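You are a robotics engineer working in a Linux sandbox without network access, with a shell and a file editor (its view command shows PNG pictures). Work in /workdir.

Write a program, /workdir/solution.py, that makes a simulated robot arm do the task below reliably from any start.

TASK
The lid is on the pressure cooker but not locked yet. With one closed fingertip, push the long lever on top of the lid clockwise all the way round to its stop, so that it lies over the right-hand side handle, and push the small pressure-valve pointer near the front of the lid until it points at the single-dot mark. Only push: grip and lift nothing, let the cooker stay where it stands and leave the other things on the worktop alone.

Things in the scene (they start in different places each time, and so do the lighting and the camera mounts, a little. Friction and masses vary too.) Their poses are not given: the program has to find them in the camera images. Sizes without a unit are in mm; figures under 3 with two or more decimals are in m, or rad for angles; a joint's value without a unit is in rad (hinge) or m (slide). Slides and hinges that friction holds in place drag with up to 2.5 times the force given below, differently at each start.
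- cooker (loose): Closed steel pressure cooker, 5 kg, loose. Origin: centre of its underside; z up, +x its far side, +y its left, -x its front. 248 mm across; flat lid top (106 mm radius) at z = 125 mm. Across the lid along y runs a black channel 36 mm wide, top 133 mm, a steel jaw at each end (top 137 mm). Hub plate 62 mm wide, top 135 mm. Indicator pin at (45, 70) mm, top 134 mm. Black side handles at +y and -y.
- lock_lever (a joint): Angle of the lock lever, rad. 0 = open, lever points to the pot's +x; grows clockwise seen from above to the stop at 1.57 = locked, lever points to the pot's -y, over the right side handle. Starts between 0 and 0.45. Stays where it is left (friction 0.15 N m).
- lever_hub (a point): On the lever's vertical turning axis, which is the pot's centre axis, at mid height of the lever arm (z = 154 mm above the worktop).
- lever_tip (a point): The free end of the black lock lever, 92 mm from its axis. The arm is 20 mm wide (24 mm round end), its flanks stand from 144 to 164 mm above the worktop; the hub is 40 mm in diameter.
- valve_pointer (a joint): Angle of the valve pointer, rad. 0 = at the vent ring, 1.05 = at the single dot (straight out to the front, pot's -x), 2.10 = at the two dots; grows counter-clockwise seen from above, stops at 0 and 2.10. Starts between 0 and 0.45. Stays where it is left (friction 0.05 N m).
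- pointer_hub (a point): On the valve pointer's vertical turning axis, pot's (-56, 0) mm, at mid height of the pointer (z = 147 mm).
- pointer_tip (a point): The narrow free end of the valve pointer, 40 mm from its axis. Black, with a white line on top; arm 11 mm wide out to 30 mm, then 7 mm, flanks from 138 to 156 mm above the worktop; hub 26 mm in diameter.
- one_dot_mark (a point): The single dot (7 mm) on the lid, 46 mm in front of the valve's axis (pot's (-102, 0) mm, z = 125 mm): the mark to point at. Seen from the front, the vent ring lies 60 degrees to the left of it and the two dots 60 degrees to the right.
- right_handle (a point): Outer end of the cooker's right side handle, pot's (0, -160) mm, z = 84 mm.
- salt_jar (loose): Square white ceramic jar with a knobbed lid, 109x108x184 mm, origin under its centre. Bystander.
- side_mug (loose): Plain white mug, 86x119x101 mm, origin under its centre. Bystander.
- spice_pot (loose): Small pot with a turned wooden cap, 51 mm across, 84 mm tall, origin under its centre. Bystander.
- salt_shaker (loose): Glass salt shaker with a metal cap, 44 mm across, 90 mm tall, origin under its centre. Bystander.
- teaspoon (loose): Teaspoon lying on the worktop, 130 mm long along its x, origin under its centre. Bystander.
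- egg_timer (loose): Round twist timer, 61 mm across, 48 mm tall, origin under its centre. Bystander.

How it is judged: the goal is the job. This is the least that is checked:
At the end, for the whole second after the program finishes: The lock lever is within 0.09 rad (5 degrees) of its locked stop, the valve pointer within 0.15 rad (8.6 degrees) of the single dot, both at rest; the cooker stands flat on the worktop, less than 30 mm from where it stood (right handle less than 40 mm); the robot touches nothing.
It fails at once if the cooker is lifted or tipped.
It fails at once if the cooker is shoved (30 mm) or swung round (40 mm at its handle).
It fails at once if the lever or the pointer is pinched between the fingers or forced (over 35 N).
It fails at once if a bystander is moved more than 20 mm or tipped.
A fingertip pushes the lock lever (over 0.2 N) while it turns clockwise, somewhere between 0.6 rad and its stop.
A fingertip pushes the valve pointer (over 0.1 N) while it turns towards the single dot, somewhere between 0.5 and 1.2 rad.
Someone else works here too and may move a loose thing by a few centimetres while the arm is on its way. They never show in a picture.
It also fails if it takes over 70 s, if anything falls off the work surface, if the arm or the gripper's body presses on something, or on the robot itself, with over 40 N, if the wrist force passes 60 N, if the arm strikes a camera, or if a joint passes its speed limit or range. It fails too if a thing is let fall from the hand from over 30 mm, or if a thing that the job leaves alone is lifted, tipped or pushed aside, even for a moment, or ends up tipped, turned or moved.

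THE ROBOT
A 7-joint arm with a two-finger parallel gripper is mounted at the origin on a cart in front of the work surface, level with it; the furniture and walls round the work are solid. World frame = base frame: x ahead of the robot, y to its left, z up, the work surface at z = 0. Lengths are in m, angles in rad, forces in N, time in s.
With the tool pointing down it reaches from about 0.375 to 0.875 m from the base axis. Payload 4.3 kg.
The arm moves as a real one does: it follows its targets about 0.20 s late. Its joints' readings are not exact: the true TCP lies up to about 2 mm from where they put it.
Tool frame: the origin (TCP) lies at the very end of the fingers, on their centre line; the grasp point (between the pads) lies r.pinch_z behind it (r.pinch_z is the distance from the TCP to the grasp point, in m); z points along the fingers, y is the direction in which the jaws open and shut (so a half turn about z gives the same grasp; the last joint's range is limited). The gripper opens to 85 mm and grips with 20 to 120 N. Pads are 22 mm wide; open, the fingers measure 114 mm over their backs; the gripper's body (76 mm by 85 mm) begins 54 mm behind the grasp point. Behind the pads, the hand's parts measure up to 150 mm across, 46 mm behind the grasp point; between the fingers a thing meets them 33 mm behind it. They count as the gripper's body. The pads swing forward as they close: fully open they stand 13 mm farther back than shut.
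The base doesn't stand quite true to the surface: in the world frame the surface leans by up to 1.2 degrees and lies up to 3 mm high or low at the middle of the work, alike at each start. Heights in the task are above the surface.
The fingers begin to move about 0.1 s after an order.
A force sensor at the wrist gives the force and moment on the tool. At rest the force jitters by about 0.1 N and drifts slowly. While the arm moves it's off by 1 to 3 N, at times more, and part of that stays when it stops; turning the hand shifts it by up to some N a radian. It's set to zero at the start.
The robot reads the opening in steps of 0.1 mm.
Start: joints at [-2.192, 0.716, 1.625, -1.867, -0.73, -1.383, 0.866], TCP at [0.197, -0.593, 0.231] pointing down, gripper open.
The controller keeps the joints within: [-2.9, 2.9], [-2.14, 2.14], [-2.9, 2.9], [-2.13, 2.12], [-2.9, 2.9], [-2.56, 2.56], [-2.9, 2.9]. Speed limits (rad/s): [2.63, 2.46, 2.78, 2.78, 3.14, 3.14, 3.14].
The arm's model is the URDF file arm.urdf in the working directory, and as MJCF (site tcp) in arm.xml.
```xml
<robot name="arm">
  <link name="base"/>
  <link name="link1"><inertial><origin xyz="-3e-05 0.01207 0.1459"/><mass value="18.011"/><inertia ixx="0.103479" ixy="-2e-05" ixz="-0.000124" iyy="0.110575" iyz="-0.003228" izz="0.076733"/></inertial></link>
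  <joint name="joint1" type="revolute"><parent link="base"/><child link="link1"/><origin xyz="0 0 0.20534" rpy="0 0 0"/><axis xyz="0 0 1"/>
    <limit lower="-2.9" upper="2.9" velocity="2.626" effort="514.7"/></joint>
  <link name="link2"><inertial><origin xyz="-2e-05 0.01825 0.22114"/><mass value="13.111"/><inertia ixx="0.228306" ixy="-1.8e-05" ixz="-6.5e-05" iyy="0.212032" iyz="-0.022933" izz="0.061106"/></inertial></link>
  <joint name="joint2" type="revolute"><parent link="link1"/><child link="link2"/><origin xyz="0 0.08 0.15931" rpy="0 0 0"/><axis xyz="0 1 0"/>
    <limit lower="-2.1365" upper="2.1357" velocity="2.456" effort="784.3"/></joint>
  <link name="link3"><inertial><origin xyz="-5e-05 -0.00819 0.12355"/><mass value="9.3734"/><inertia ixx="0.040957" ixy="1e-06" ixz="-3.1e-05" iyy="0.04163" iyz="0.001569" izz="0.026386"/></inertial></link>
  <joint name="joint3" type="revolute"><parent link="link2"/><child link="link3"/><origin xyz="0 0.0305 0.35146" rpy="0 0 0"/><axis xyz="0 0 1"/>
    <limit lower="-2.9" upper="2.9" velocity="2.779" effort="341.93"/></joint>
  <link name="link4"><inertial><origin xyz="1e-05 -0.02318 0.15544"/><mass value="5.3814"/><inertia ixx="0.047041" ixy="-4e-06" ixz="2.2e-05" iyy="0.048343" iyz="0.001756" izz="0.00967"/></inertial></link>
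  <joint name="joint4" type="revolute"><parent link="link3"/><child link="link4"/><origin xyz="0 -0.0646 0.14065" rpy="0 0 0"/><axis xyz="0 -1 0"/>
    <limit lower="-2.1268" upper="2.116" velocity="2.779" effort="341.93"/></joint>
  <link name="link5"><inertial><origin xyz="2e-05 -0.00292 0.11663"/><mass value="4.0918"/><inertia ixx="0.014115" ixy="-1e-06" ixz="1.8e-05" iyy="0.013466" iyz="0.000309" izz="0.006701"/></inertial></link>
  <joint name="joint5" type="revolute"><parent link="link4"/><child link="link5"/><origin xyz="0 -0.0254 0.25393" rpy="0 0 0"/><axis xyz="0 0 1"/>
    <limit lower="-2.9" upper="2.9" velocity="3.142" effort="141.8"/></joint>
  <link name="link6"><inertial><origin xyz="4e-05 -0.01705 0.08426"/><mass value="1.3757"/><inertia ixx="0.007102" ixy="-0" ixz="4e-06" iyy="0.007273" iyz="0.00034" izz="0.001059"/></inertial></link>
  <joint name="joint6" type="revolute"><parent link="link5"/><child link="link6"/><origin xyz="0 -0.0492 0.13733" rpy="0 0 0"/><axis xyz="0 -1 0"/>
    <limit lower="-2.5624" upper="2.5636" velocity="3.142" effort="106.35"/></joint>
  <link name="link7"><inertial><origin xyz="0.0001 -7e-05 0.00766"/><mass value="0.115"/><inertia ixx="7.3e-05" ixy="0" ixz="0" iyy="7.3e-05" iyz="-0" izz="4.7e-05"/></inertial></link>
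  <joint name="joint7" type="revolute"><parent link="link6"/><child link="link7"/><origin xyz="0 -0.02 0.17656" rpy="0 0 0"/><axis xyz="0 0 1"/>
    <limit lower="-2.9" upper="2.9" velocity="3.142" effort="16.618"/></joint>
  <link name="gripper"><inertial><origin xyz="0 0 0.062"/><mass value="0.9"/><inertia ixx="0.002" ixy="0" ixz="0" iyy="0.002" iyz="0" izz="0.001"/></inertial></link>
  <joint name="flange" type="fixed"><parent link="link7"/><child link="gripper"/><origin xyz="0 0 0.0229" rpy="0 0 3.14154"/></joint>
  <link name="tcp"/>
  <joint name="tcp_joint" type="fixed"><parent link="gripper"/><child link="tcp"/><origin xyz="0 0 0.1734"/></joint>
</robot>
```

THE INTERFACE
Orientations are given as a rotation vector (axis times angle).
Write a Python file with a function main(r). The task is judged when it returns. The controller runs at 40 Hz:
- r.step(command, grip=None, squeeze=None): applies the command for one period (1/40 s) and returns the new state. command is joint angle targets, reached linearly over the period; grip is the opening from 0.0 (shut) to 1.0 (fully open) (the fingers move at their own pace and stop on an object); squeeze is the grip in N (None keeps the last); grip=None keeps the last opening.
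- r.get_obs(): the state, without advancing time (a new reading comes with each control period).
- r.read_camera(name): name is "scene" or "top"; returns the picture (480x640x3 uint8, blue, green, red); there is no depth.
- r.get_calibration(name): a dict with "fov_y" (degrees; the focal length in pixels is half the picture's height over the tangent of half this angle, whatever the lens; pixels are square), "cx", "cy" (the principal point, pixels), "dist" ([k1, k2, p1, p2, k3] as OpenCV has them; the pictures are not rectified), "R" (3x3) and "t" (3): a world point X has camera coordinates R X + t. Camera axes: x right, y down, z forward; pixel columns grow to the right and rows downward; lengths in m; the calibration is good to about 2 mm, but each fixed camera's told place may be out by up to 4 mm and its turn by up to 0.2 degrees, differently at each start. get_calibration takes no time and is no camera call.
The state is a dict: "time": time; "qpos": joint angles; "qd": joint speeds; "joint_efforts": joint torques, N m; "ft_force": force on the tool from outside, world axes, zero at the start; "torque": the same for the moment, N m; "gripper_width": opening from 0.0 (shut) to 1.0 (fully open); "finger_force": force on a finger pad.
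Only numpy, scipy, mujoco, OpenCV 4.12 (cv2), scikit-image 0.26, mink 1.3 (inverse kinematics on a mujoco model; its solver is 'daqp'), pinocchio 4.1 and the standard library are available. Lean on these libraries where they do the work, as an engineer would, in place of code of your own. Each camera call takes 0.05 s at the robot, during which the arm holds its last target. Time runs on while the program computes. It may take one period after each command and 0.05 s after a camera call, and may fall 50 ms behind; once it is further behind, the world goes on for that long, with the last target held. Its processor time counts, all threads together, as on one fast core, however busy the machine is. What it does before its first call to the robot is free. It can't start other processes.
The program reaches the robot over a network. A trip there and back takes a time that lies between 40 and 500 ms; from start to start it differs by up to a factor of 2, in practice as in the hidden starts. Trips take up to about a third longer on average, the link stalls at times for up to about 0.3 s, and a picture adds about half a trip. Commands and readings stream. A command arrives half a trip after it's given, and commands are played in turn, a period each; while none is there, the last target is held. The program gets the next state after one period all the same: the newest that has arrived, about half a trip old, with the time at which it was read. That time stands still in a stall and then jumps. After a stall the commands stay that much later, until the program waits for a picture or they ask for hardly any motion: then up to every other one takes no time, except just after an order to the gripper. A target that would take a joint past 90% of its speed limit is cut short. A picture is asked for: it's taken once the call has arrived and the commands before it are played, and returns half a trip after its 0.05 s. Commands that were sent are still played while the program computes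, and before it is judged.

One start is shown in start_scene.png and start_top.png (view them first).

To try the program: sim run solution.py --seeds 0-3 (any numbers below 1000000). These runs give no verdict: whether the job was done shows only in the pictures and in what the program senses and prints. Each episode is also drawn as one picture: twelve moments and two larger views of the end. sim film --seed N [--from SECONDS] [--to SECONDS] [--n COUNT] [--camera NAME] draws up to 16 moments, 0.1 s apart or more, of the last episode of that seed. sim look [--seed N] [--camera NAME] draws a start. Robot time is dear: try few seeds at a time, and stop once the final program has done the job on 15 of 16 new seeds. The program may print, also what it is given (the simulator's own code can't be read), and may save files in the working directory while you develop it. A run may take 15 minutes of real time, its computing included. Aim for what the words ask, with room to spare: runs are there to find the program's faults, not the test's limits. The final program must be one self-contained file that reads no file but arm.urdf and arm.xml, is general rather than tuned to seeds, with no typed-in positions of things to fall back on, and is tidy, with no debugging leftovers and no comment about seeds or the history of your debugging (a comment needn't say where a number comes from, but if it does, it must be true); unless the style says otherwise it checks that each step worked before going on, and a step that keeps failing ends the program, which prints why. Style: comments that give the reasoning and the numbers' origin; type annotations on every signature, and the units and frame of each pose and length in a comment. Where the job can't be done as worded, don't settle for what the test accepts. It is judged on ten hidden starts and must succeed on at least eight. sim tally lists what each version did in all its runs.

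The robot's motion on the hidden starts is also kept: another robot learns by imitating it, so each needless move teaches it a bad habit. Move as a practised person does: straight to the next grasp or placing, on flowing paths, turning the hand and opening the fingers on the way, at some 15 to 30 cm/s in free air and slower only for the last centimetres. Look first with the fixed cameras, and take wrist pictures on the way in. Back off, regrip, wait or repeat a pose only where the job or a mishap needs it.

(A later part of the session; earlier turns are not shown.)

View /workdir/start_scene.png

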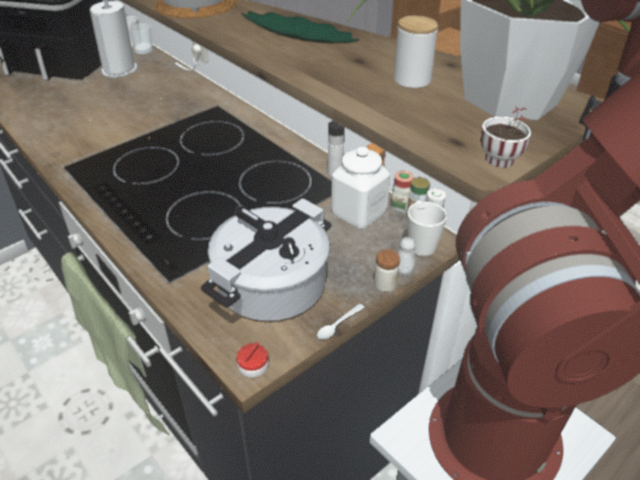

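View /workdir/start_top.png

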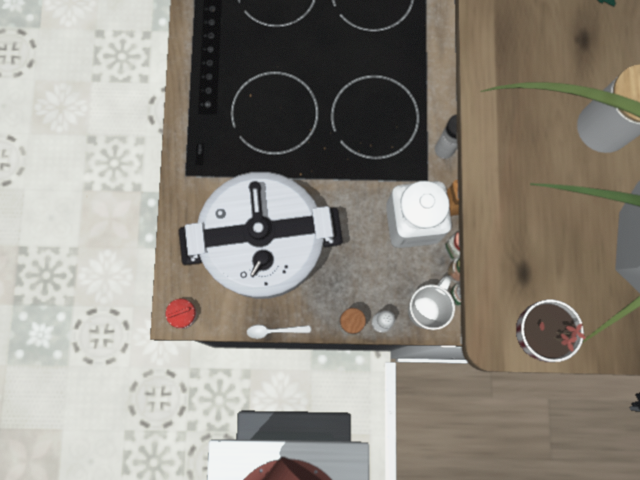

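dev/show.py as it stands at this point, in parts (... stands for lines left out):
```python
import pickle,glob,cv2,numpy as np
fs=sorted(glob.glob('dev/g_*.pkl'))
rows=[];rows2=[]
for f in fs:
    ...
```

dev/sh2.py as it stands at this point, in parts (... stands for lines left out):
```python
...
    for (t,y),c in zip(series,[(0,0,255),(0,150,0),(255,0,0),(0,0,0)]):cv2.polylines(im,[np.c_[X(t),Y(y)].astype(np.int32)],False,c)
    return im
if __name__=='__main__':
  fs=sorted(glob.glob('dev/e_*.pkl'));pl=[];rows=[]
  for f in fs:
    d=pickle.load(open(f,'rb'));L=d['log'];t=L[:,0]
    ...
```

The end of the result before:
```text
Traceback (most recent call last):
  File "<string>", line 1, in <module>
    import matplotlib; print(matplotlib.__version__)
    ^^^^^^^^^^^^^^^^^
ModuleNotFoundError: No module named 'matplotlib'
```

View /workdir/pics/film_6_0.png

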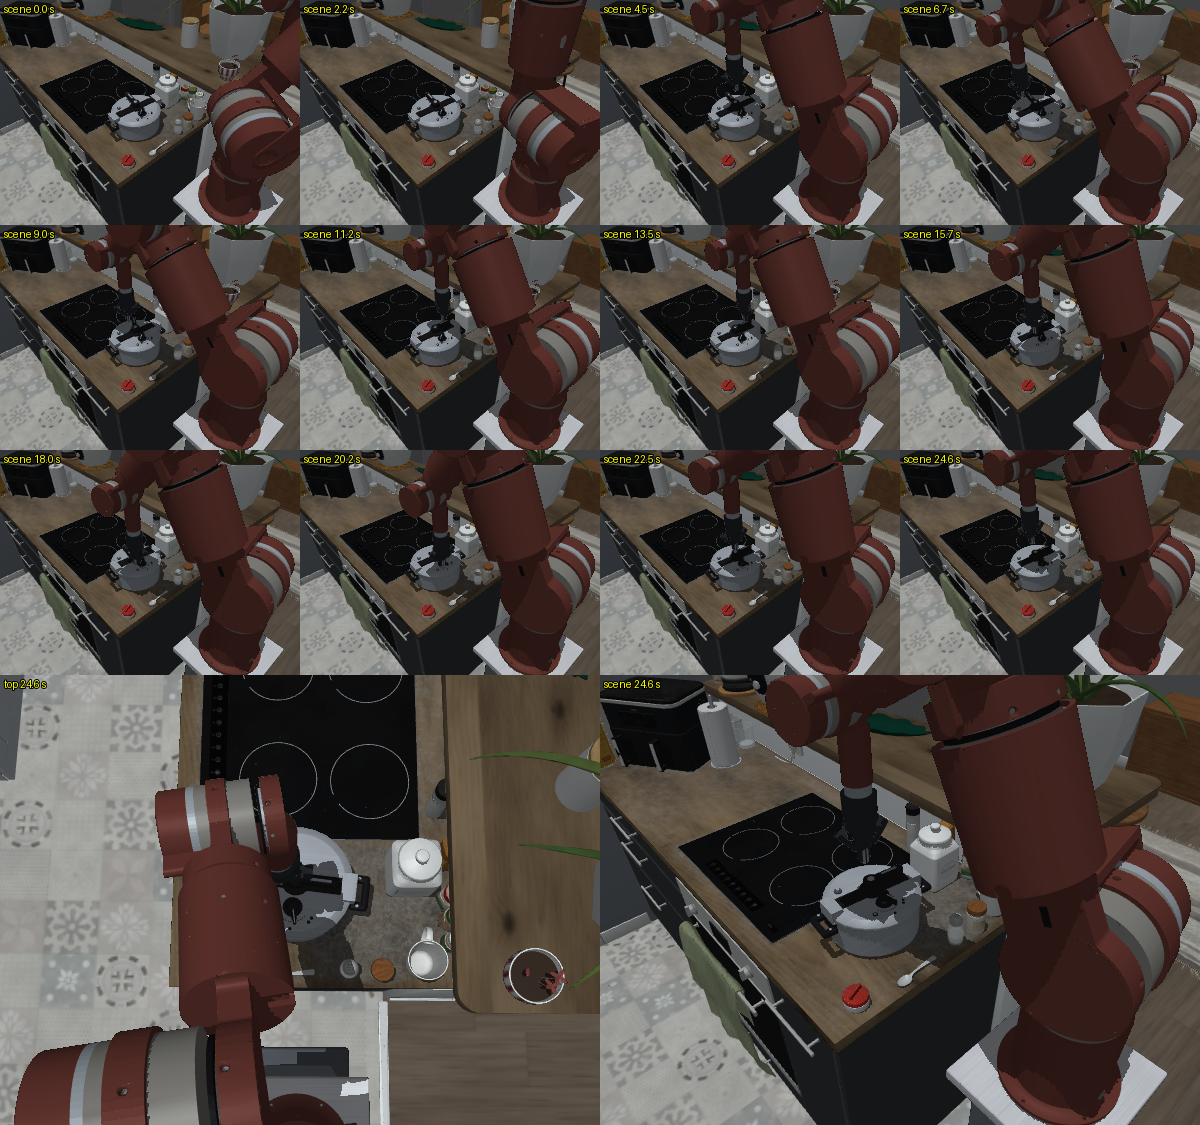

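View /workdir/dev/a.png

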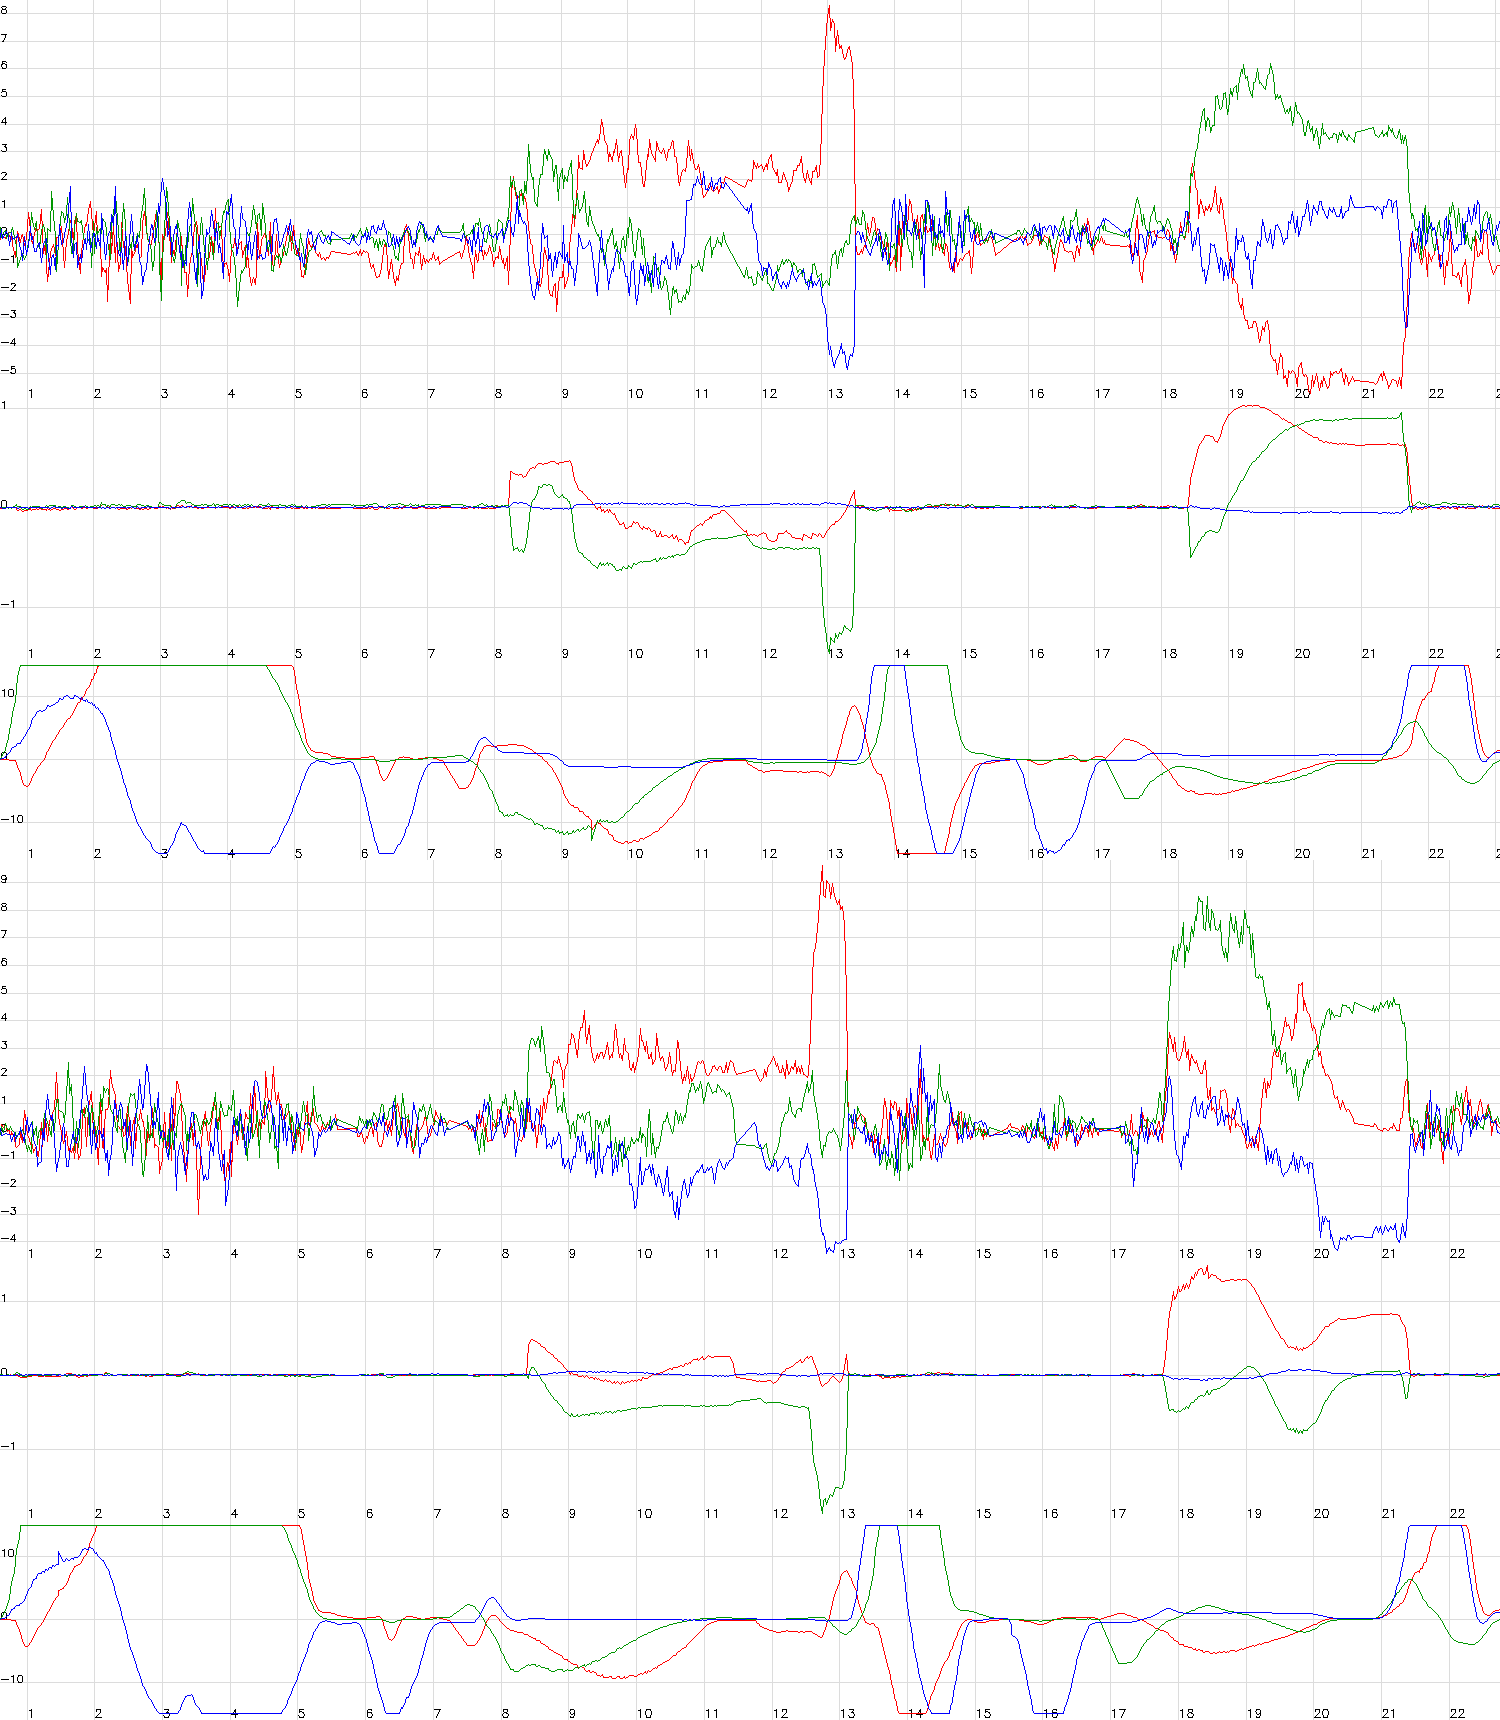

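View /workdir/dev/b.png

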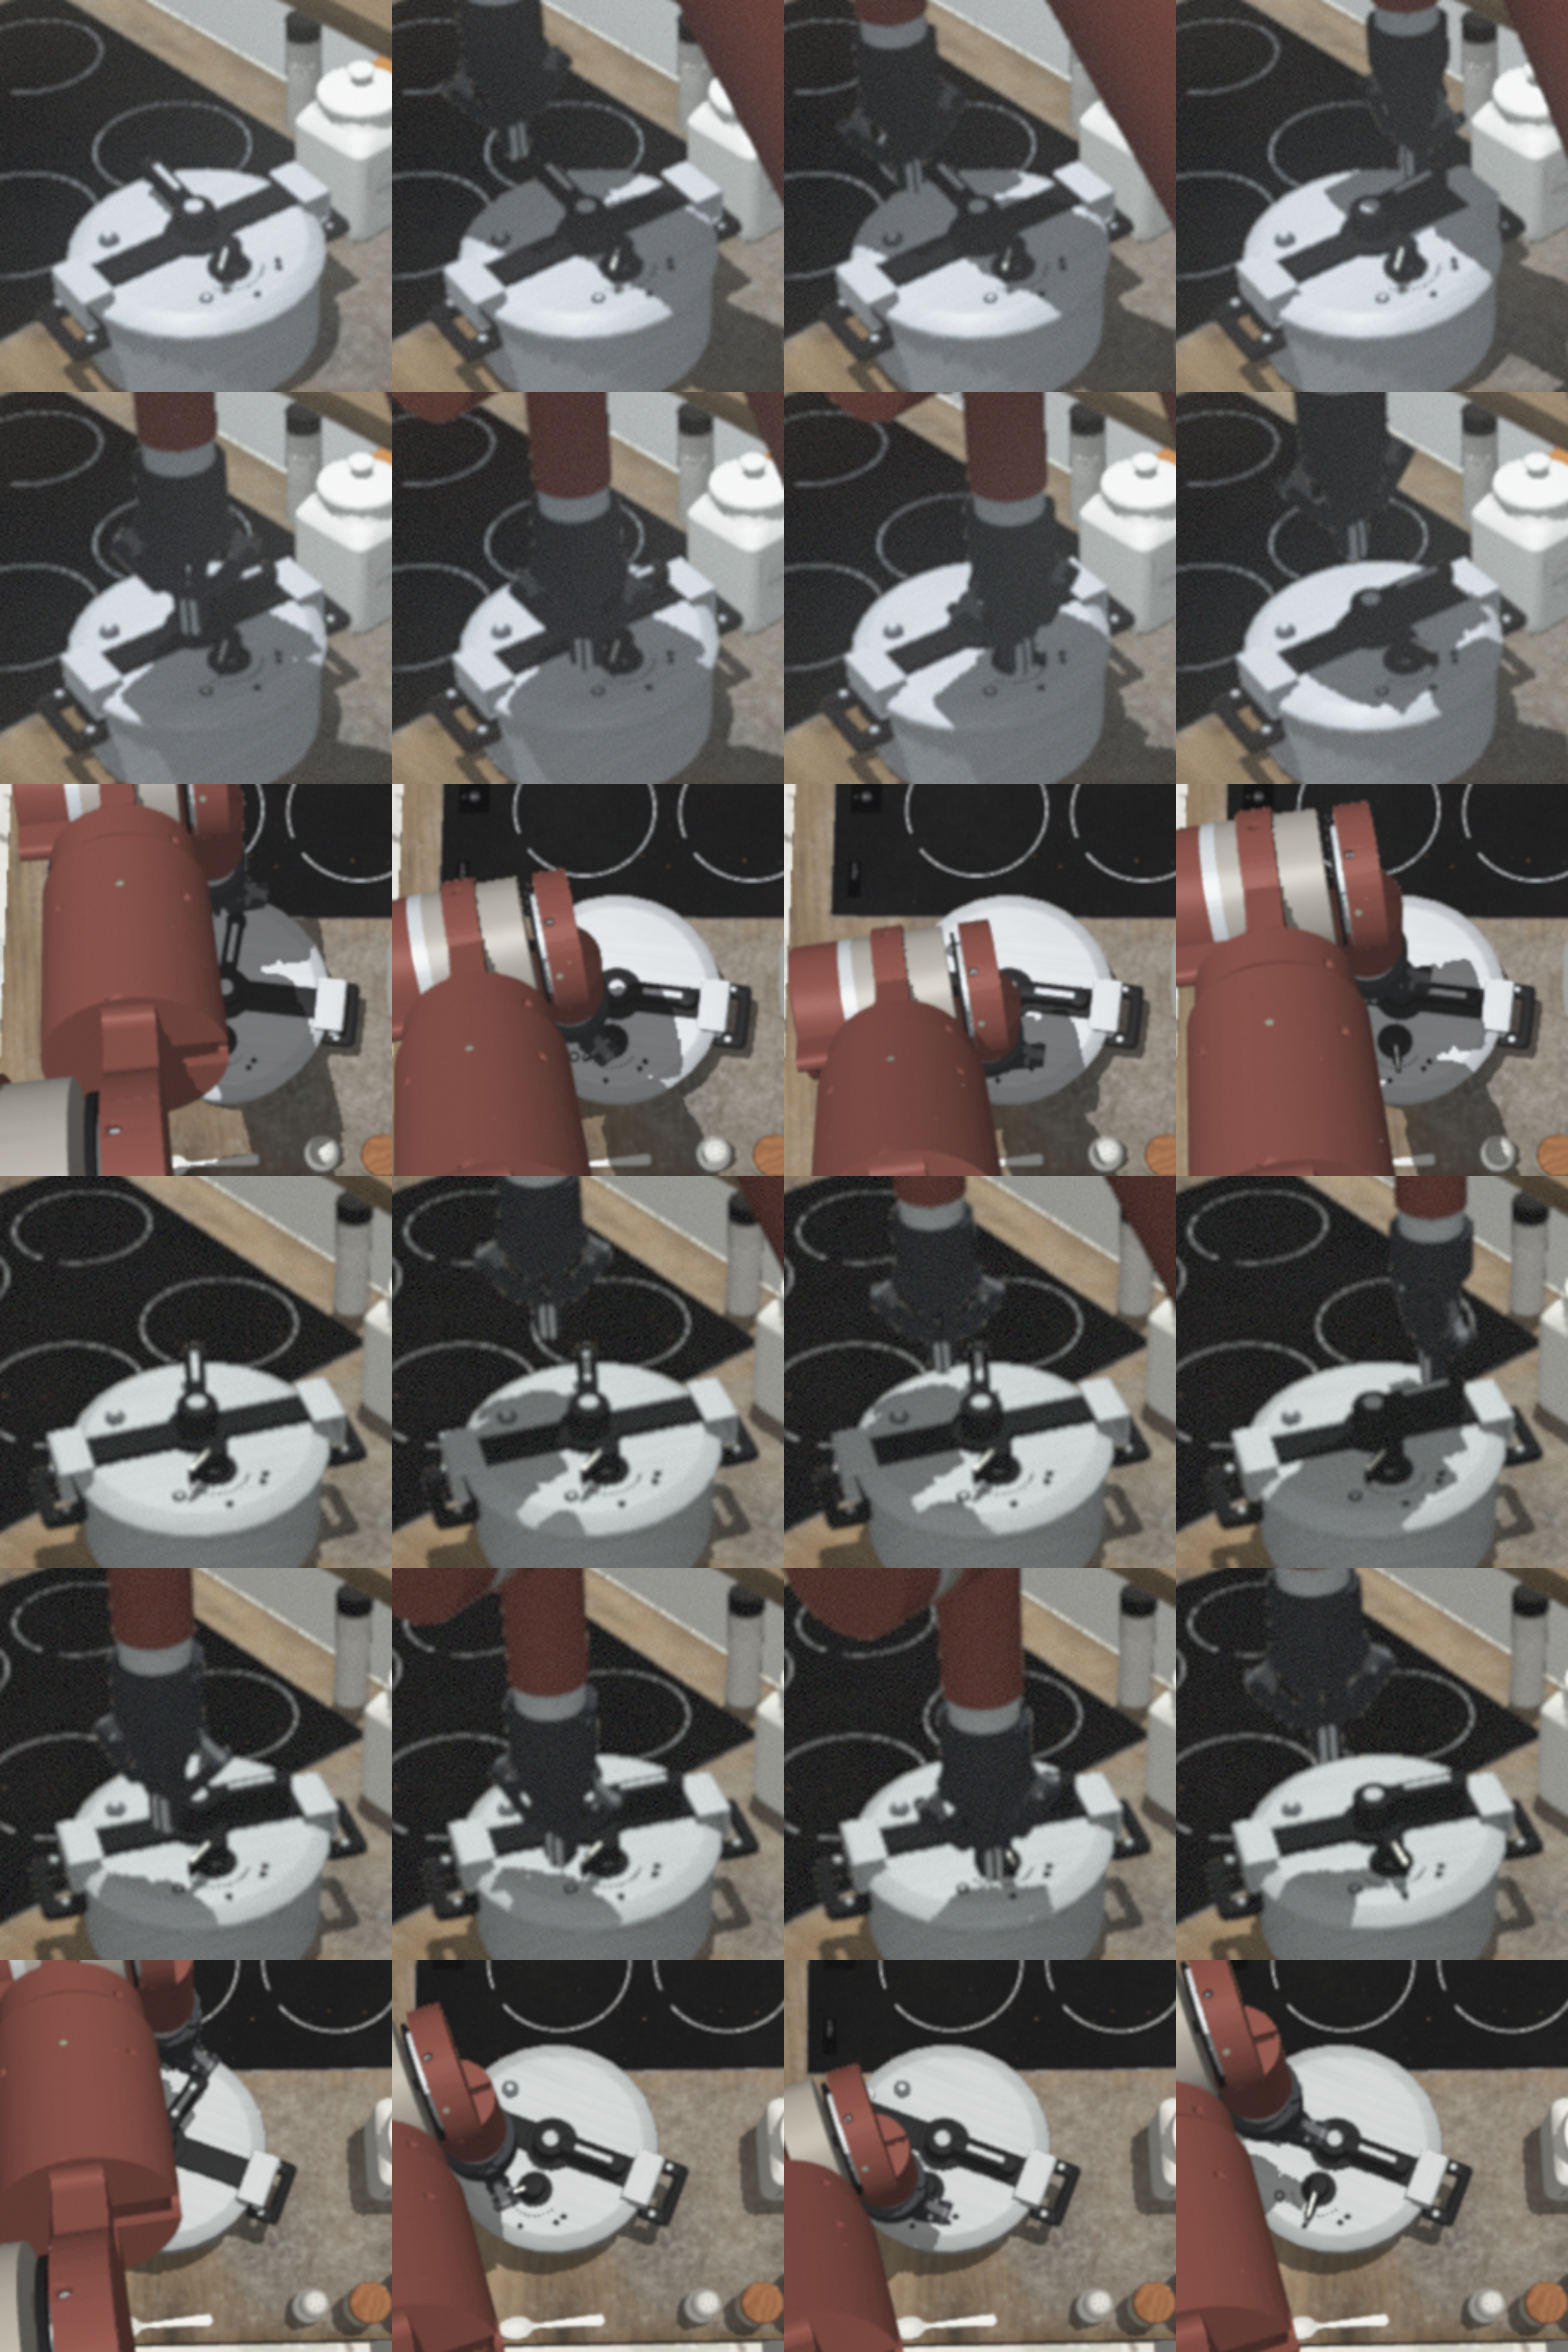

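```bash
cd /workdir; cat > solution.py <<'E'
"""Lock the pressure cooker's lever and set its valve pointer, pushing with the shut fingers.

The lid is found by fitting a drawn model of it to the fixed cameras' pictures. The cameras
can be some 8 mm out against the arm, and the pointer allows only 6 mm at its tip, so the
touches that the job brings anyway (meeting the lever, its stop, meeting the pointer) are
used to measure that offset on the move.

Lengths are in m, angles in rad, forces in N and times in s unless a comment says otherwise.
Frames: "world" is the arm's base frame; "pot" has its origin under the cooker's centre, x to
its far side, y to its left and z up. A "hand pose" is (x, y, z, heading) of the TCP in the
world frame with the fingers straight down; heading is the azimuth of the tool's y axis.
"""
from __future__ import annotations

from dataclasses import dataclass
from typing import Any, Iterator

import cv2
import mink
import mujoco
import numpy as np
from scipy.interpolate import BPoly
from scipy.ndimage import gaussian_filter1d

Array = np.ndarray
cv2.setNumThreads(1)  # all threads' time is charged, and the pictures are small

# A lid state is (x, y, yaw, lever, pointer): the pot's place and turn in the world frame,
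# then the two joint angles as the task defines them.
YAW, LEVER, POINTER = 2, 3, 4


class StepFailed(Exception):
    """A step cannot be completed; the message says why."""


def turn(angle: float) -> Array:
    """Rotation matrix (3x3) for `angle` (rad) about z."""
    c, s = np.cos(angle), np.sin(angle)
    return np.array([[c, -s, 0.0], [s, c, 0.0], [0.0, 0.0, 1.0]])


def along(azimuth: float) -> Array:
    """Horizontal unit vector (x, y) at `azimuth` (rad)."""
    return np.array([np.cos(azimuth), np.sin(azimuth)])


# ------------------------------------------------------------------ the lid's geometry

@dataclass(frozen=True)
class Dial:
    """A part that turns on the lid. Its own frame has x along its arm and z up its axis."""
    name: str
    index: int       # where its angle is in a lid state
    hub_x: float     # its axis, m along the pot's x
    zero: float      # azimuth of its arm in the pot frame at angle 0, rad
    spin: float      # +1 if its angle grows counter-clockwise, -1 if clockwise
    travel: float    # angle of its far stop, rad
    goal: float      # rad
    accept: float    # largest error seen in a picture that is left as it is, rad
    reach: float     # the knob that the finger pushes: m along the arm,
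    side: float      # m to the pushed side of the arm's centre line,
    radius: float    # and its radius, m
    inset: float     # how far the finger's middle is inboard of the knob, m
    lean: float      # turn of the finger's back towards the arm's free end, rad
    height: float    # of the TCP while pushing, m above the worktop

    def azimuth(self, lid: Array, angle: float) -> float:
        """World azimuth (rad) of the arm when the dial is at `angle` (rad)."""
        return lid[YAW] + self.zero + self.spin * angle

    def hub(self, lid: Array) -> Array:
        """The axis, (x, y) in m, world frame."""
        return lid[:2] + self.hub_x * along(lid[YAW])


# Sizes are the task's. Each `accept` is about two thirds of the task's tolerance.
# The lever is pushed on its round end, 12 mm in radius and so centred 80 mm out. At 148 mm
# the finger overlaps 16 mm of its flank and clears the jaws (137 mm) by 11 mm.
LOCK = Dial("lock lever", LEVER, hub_x=0.0, zero=0.0, spin=-1.0, travel=1.57, goal=1.57,
            accept=0.06, reach=0.080, side=0.0, radius=0.012, inset=0.0, lean=0.0, height=0.148)
# The pointer is pushed on the corner of its tip, where a millimetre of error costs the least
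# angle. The step in its flank would touch first at a lean under atan(2/10) = 0.2 rad.
# At 143 mm the finger overlaps 13 mm of its flank and clears the channel (133 mm) by 10 mm.
VALVE = Dial("valve pointer", POINTER, hub_x=-0.056, zero=np.pi - 1.05, spin=1.0, travel=2.10,
             goal=1.05, accept=0.09, reach=0.040, side=0.0035, radius=0.0, inset=0.003,
             lean=0.32, height=0.143)


def disc(x: float, y: float, radius: float, low: float, high: float) -> Array:
    """Corners (m) of an upright cylinder given in mm, in its part's frame."""
    rim = [(x, y) + radius * along(a) for a in np.linspace(0, 2 * np.pi, 20, endpoint=False)]
    return np.array([(*p, z) for z in {low, high} for p in rim]) / 1000


def box(x0: float, x1: float, y0: float, y1: float, low: float, high: float) -> Array:
    """Corners (m) of a box given in mm, in its part's frame."""
    return np.array([(x, y, z) for x in (x0, x1) for y in (y0, y1) for z in {low, high}]) / 1000


class Solids:
    """Convex solids on the pot, each (dial that carries it or None, shade 0..1, corners)."""

    def __init__(self, *solids: tuple[Dial | None, float, Array]) -> None:
        counts = [len(corners) for _, _, corners in solids]
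        self.shades = [round(255 * shade) for _, shade, _ in solids]
        self.corners = np.vstack([corners for _, _, corners in solids])
        self.splits = np.cumsum(counts)[:-1]
        self.carried = {dial: np.repeat([s[0] is dial for s in solids], counts)
                        for dial in (LOCK, VALVE)}

    def place(self, lid: Array) -> Array:
        """All corners in m, world frame, for a lid state."""
        points = self.corners @ turn(lid[YAW]).T + (*lid[:2], 0.0)
        for dial, rows in self.carried.items():
            rotation = turn(dial.azimuth(lid, lid[dial.index]))
            points[rows] = self.corners[rows] @ rotation.T + (*dial.hub(lid), 0.0)
        return points


# What stands out from the bright lid, in drawing order. Sizes that the task does not give
# (inlay, cap, line, skirt, ring, pin, jaws) were measured in the cameras' pictures.
LID = Solids(
    (None, 0.0, disc(-102, 0, 3.5, 125, 125)),            # single dot
    (None, 0.0, disc(-79, 39.8, 5.7, 125, 125)),          # vent ring
    (None, 1.0, disc(-79, 39.8, 3.3, 125, 125)),
    (None, 0.0, disc(-74.4, -42.5, 3.5, 125, 125)),       # two dots
    (None, 0.0, disc(-83.6, -37.2, 3.5, 125, 125)),
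    (None, 0.1, disc(45, 70, 9.5, 125, 128)),             # indicator pin
    (None, 0.8, disc(45, 70, 5, 134, 134)),
    (None, 0.0, box(-18, 18, -106, 106, 125, 133)),       # channel
    (None, 1.0, box(-30, 30, 106, 139, 133, 137)),        # jaws
    (None, 1.0, box(-30, 30, -139, -106, 133, 137)),
    (None, 0.0, disc(0, 0, 31, 125, 135)),                # hub plate
    (LOCK, 0.0, box(0, 80, -10, 10, 144, 164)),           # lever
    (LOCK, 0.0, disc(80, 0, 12, 144, 164)),
    (LOCK, 0.0, disc(0, 0, 20, 135, 164)),
    (LOCK, 1.0, box(29, 74, -3.3, 3.3, 165, 165)),        # its inlay and cap
    (LOCK, 1.0, disc(0, 0, 9, 165, 165)),
    (VALVE, 0.0, disc(0, 0, 20, 125, 129)),               # valve skirt, hub and pointer
    (VALVE, 0.0, disc(0, 0, 13, 129, 156)),
    (VALVE, 0.0, box(0, 30, -5.5, 5.5, 138, 156)),
    (VALVE, 0.0, box(30, 40, -3.5, 3.5, 138, 156)),
    (VALVE, 1.0, box(10, 39, -1.8, 1.8, 156.5, 156.5)),   # its white line
)
# The part of a picture that is compared: it holds nothing of the worktop behind the lid.
LID_AREA = Solids(
    (None, 1.0, disc(0, 0, 108, 124, 124)),
    (None, 1.0, box(-24, 24, -120, 120, 137, 137)),
    (LOCK, 1.0, box(0, 84, -8, 8, 164, 164)),
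)
# Outline of the shut gripper: the task's sizes plus a margin. z is up from the TCP and
# x lies along the heading.
HAND_OUTLINE = (
    box(-16, 16, -19, 19, -8, 45),
    np.vstack([box(-28, 28, -24, 24, 30, 30), box(-78, 78, -28, 28, 70, 115),
               box(-50, 50, -48, 48, 75, 200)]),
)


# ------------------------------------------------------------------ seeing the lid

GAMMA = 2.2           # grey levels against light; the lens blurs the light, not the levels
LENS_BLUR = 0.8       # px, fitted to the pictures
MIN_CONTRAST = 40.0   # grey levels; steel in the arm's shadow is about 65 above the black parts
FINE = 4              # the model is drawn this many times finer than the picture
NUDGES = np.array([0.0007, 0.0007, 0.01, 0.015, 0.03])  # lid state steps worth about 0.4 px
MIN_MATCH = 0.75      # share of the model's edge pixels that must agree with the picture


class Camera:
    """A fixed camera's projection."""

    def __init__(self, calibration: dict[str, Any]) -> None:
        self.rotation, self.shift = np.array(calibration["R"]), np.array(calibration["t"])
        self.focal = 240 / np.tan(np.radians(calibration["fov_y"]) / 2)  # px
        self.centre = np.array([calibration["cx"], calibration["cy"]])   # px
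        self.radial = np.array(calibration["dist"])[[4, 1, 0]]           # k3, k2, k1

    def project(self, points: Array) -> Array:
        """Pixels of world points (m). Unlike cv2.projectPoints this spends no time on Jacobians."""
        local = points @ self.rotation.T + self.shift
        flat = local[:, :2] / local[:, 2:]
        square = (flat ** 2).sum(axis=1, keepdims=True)
        return self.centre + self.focal * flat * (1 + square * np.polyval(self.radial, square))

    def on_lid(self, pixel: Array) -> Array:
        """World point (x, y) in m, at the channel's height, that is seen at `pixel`."""
        dist = np.array([self.radial[2], self.radial[1], 0.0, 0.0, self.radial[0]])
        flat = cv2.undistortPoints(((pixel - self.centre) / self.focal)[None, None], np.eye(3), dist)
        eye, ray = -self.rotation.T @ self.shift, self.rotation.T @ np.append(flat, 1.0)
        return (eye + ray * (0.133 - eye[2]) / ray[2])[:2]


class View:
    """One picture, and the fitting of the lid's model to it."""

    def __init__(self, camera: Camera, picture: Array, hand: Array) -> None:
        """`hand` is the hand pose when the picture was taken."""
        self.camera = camera
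        self.grey = cv2.cvtColor(picture, cv2.COLOR_BGR2GRAY).astype(np.float32)
        # The arm is red, with grey bands that the closing fills; the gripper is as black as
        # the lid's parts, so it is blanked out by where it is.
        red = (picture[..., 2] > 1.4 * picture[..., 1] + 10).astype(np.uint8)
        red = cv2.morphologyEx(red, cv2.MORPH_OPEN, np.ones((3, 3), np.uint8))
        hidden = cv2.erode(cv2.dilate(red, np.ones((31, 31), np.uint8)), np.ones((23, 23), np.uint8))
        for corners in HAND_OUTLINE:
            pixels = camera.project(corners @ turn(hand[3]).T + hand[:3])
            cv2.fillConvexPoly(hidden, cv2.convexHull(pixels.round().astype(np.int32)), 1)
        self.visible = hidden == 0

    def window(self, lid: Array) -> tuple[slice, slice]:
        """Rows and columns of the picture that hold the lid."""
        pixels = self.camera.project(LID_AREA.place(lid))
        low, high = pixels.min(axis=0).astype(int) - 4, pixels.max(axis=0).astype(int) + 5
        if (low < 0).any() or (high > self.grey.shape[::-1]).any():
            raise StepFailed("the lid is not wholly in the picture")
        return slice(low[1], high[1]), slice(low[0], high[0])

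    def draw(self, solids: Solids, lid: Array, window: tuple[slice, slice], ground: int) -> Array:
        """The solids as this camera would see them in `window`, shades 0..1, on `ground` (0..255)."""
        rows, columns = window
        size = (columns.stop - columns.start, rows.stop - rows.start)
        pixels = self.camera.project(solids.place(lid)) - (columns.start, rows.start)
        sixteenths = np.round(((pixels + 0.5) * FINE - 0.5) * 16).astype(np.int32)
        canvas = np.full((size[1] * FINE, size[0] * FINE), ground, np.uint8)
        for shade, corners in zip(solids.shades, np.split(sixteenths, solids.splits)):
            cv2.fillConvexPoly(canvas, cv2.convexHull(corners), shade, shift=4)
        small = cv2.resize(canvas, size, interpolation=cv2.INTER_AREA).astype(np.float32)
        return cv2.GaussianBlur(small / 255, (0, 0), LENS_BLUR)

    def search(self, lid: Array, span: float, turns: Array) -> Array:
        """The lid state that matches best within `span` (px) and `turns` (rad) of `lid`."""
        window = self.window(lid)
        rows, columns = (slice(max(w.start - int(span), 0), w.stop + int(span)) for w in window)
        # Halved for speed, and cut off just above black so that shadows hardly show.
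        black = np.percentile(self.grey[rows, columns], 10)
        flat = np.clip((self.grey[rows, columns] - black) / (2 * MIN_CONTRAST), 0, 1)
        flat = cv2.pyrDown(np.where(self.visible[rows, columns], flat, 0.6).astype(np.float32))
        best_score, best = -np.inf, lid
        for change in turns:
            trial = lid + np.eye(5)[YAW] * change
            area = cv2.pyrDown(self.draw(LID_AREA, trial, window, 0))
            model = cv2.pyrDown(self.draw(LID, trial, window, 255))
            template = area * (model - np.average(model, weights=area))
            scores = cv2.matchTemplate(flat, template.astype(np.float32), cv2.TM_CCORR)
            _, score, _, corner = cv2.minMaxLoc(scores)
            if score > best_score:
                moved = 2 * np.array(corner) + (columns.start - window[1].start,
                                                rows.start - window[0].start)
                centre = self.camera.project(np.array([[*lid[:2], 0.133]]))[0]
                best_score, best = score, np.r_[self.camera.on_lid(centre + moved), trial[2:]]
        return best

    def compare(self, lid: Array, window: tuple[slice, slice], used: Array,
                spread: float) -> tuple[Array, Array, Array]:
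        """The drawn model, its misfit in units of the local contrast, and the misfit's slope.

        Shadows halve the steel's grey level, so its brightness is taken from the picture,
        averaged over `spread` (px) where the model is bright.
        """
        grey, model = self.grey[window], self.draw(LID, lid, window, 255)
        black = np.median(grey[used & (model < 0.05)]) ** GAMMA
        weight = used * model ** 3 + 1e-4
        gain = (cv2.GaussianBlur(weight * (grey ** GAMMA - black), (0, 0), spread)
                / cv2.GaussianBlur(weight * (model + 1e-3), (0, 0), spread))
        gain = np.clip(gain, (black ** (1 / GAMMA) + MIN_CONTRAST) ** GAMMA - black, 255 ** GAMMA)
        light = black + gain * model
        expected = light ** (1 / GAMMA)
        contrast = (black + gain) ** (1 / GAMMA) - black ** (1 / GAMMA)
        return model, (expected - grey) / contrast, expected * gain / (GAMMA * light * contrast)

    def area(self, lid: Array) -> tuple[tuple[slice, slice], Array]:
        """The lid's window, and which of its pixels show the lid."""
        window = self.window(lid)
        used = (self.draw(LID_AREA, lid, window, 0) > 0.5) & self.visible[window]
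        if used.mean() < 0.15:
            raise StepFailed("the arm hides the lid")
        return window, used

    def scan(self, lid: Array, dial: Dial) -> Array:
        """`lid` with the dial at whichever angle in its travel matches best."""
        window, used = self.area(lid)
        trials = np.tile(lid, (18, 1))
        trials[:, dial.index] = np.linspace(0, dial.travel, len(trials))
        return min(trials, key=lambda trial: np.log1p(
            (self.compare(trial, window, used, 3.0)[1][used] / 0.3) ** 2).sum())

    def refine(self, lid: Array, spreads: tuple[float, ...]) -> Array:
        """One robust Gauss-Newton step on the lid state for each of `spreads` (px)."""
        window, used = self.area(lid)
        for spread in spreads:
            model, misfit, slope = self.compare(lid, window, used, spread)
            columns = [((self.draw(LID, lid + nudge, window, 255)
                         - self.draw(LID, lid - nudge, window, 255)) * slope)[used] / 2
                       for nudge in np.diag(NUDGES)]
            jacobian = np.array(columns, dtype=float)
            weighted = jacobian / (1 + (misfit[used] / (0.12 * spread)) ** 2)
            # The damping keeps a hidden dial where it was believed to be.
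            lid = lid - NUDGES * np.linalg.solve(weighted @ jacobian.T + 0.02 * np.eye(5),
                                                 weighted @ misfit[used])
        return lid

    def match(self, lid: Array) -> float:
        """Share of the model's edge pixels that agree with the picture."""
        window, used = self.area(lid)
        model, misfit, _ = self.compare(lid, window, used, 2.0)
        return float(np.mean(np.abs(misfit[used & (model > 0.02) & (model < 0.9)]) < 0.25))

    def fit(self, lid: Array, unknown: tuple[Dial, ...]) -> Array:
        """The lid state in this picture, from one a few px off whose `unknown` dials may be anywhere."""
        lid = self.refine(lid, (6.0, 5.0, 4.0))
        for dial in unknown:
            lid = self.scan(lid, dial)
        return self.refine(lid, (3.0, 2.0, 2.0, 1.5, 1.5))
E
cat > dev/ev.py <<'E'
import sys,pickle,glob,time;sys.path.insert(0,'.')
from solution import *
m=mujoco.MjModel.from_xml_path('arm.xml');da=mujoco.MjData(m)
def fk(q):
    da.qpos[:]=q;mujoco.mj_kinematics(m,da);R=da.site_xmat.reshape(3,3);return np.r_[da.site_xpos[0],np.arctan2(R[1,1],R[0,1])]
np.set_printoptions(precision=4,suppress=True,linewidth=150)
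Q0=[-2.192, 0.716, 1.625, -1.867, -0.73, -1.383, 0.866]
def first(cal,pics):
    c=Camera(cal['top']);v=View(c,pics['top'],fk(Q0));t=time.process_time()
    p=v.fit(v.search(np.r_[c.on_lid(c.centre),0,.22,.22],250,np.arange(-.9,.91,.1)),(LOCK,VALVE));t1=time.process_time()
    v2=View(Camera(cal['scene']),pics['scene'],fk(Q0));p2=v2.fit(v2.search(p,16,[0]),())
    print('top',p,round(v.match(p),2),'scene',p2-p,round(v2.match(p2),2),round(t1-t,3),round(time.process_time()-t1,3));return p,p2
if __name__=='__main__':
  for f in sorted(glob.glob('dev/g_*.pkl')):
    d=pickle.load(open(f,'rb'));first({n:d[n+'_cal'] for n in('top','scene')},d)
  ims=[]
  for f in sorted(glob.glob('dev/e_*.pkl')):
    d=pickle.load(open(f,'rb'));P=dict(zip(('top','scene'),first(d['cal'],d['looks'][0])))
    for n in P:
      for i,l in enumerate(d['looks'][1:],1):
        t=time.process_time();v=View(Camera(d['cal'][n]),l[n],fk(l['q']));p=P[n].copy()
        if i>=3:p[3]=1.5
        if i>=6:p[4]=1.05
        try:
            if n=='scene':p=v.search(p+[.02,-.02,.07,0,0],40,np.arange(-.3,.31,.1))
            p=v.fit(p,(VALVE,) if i==7 else ())
        except StepFailed as e: print(e);continue
        print(n,i,((p-P[n])[:3]*1000).round(1),p[3:],round(v.match(p),2),round(time.process_time()-t,3))
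        if i in(1,4,7):
            w,u=v.area(p);M,e,_=v.compare(p,w,u,1.5);ims.append(cv2.resize(np.hstack([v.grey[w]/255,e*u*.7+.5]),(520,260),interpolation=cv2.INTER_CUBIC))
  cv2.imwrite('dev/b.png',(np.vstack([np.hstack(ims[i:i+3]) for i in range(0,len(ims)-2,3)]).clip(0,1)*255).astype(np.uint8))
E
OMP_NUM_THREADS=1 python dev/ev.py
```

View /workdir/dev/b.png

```text
top [ 0.5663  0.0054 -0.1082  0.052   0.3016] 0.94 scene [-0.0092 -0.0004 -0.0007  0.0125 -0.0009] 0.91 0.103 0.045
top [ 0.5665  0.0598 -0.3683  0.2427  0.2278] 0.98 scene [ 0.0024 -0.002  -0.001  -0.0095  0.0039] 0.96 0.094 0.039
Traceback (most recent call last):
  File "/workdir/dev/ev.py", line 15, in <module>
    d=pickle.load(open(f,'rb'));first({n:d[n+'_cal'] for n in('top','scene')},d)
                                ~~~~~^^^^^^^^^^^^^^^^^^^^^^^^^^^^^^^^^^^^^^^^^^^
  File "/workdir/dev/ev.py", line 12, in first
    print('top',p,round(v.match(p),2),'scene',p2-p,round(v2.match(p2),2),round(t1-t,3),round(time.process_time()-t1,3));return p,p2
                        ~~~~~~~^^^
  File "/workdir/solution.py", line 306, in match
    window, used = self.area(lid)
                   ~~~~~~~~~^^^^^
  File "/workdir/solution.py", line 275, in area
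    window = self.window(lid)
  File "/workdir/solution.py", line 217, in window
    raise StepFailed("the lid is not wholly in the picture")
solution.StepFailed: the lid is not wholly in the picture
```

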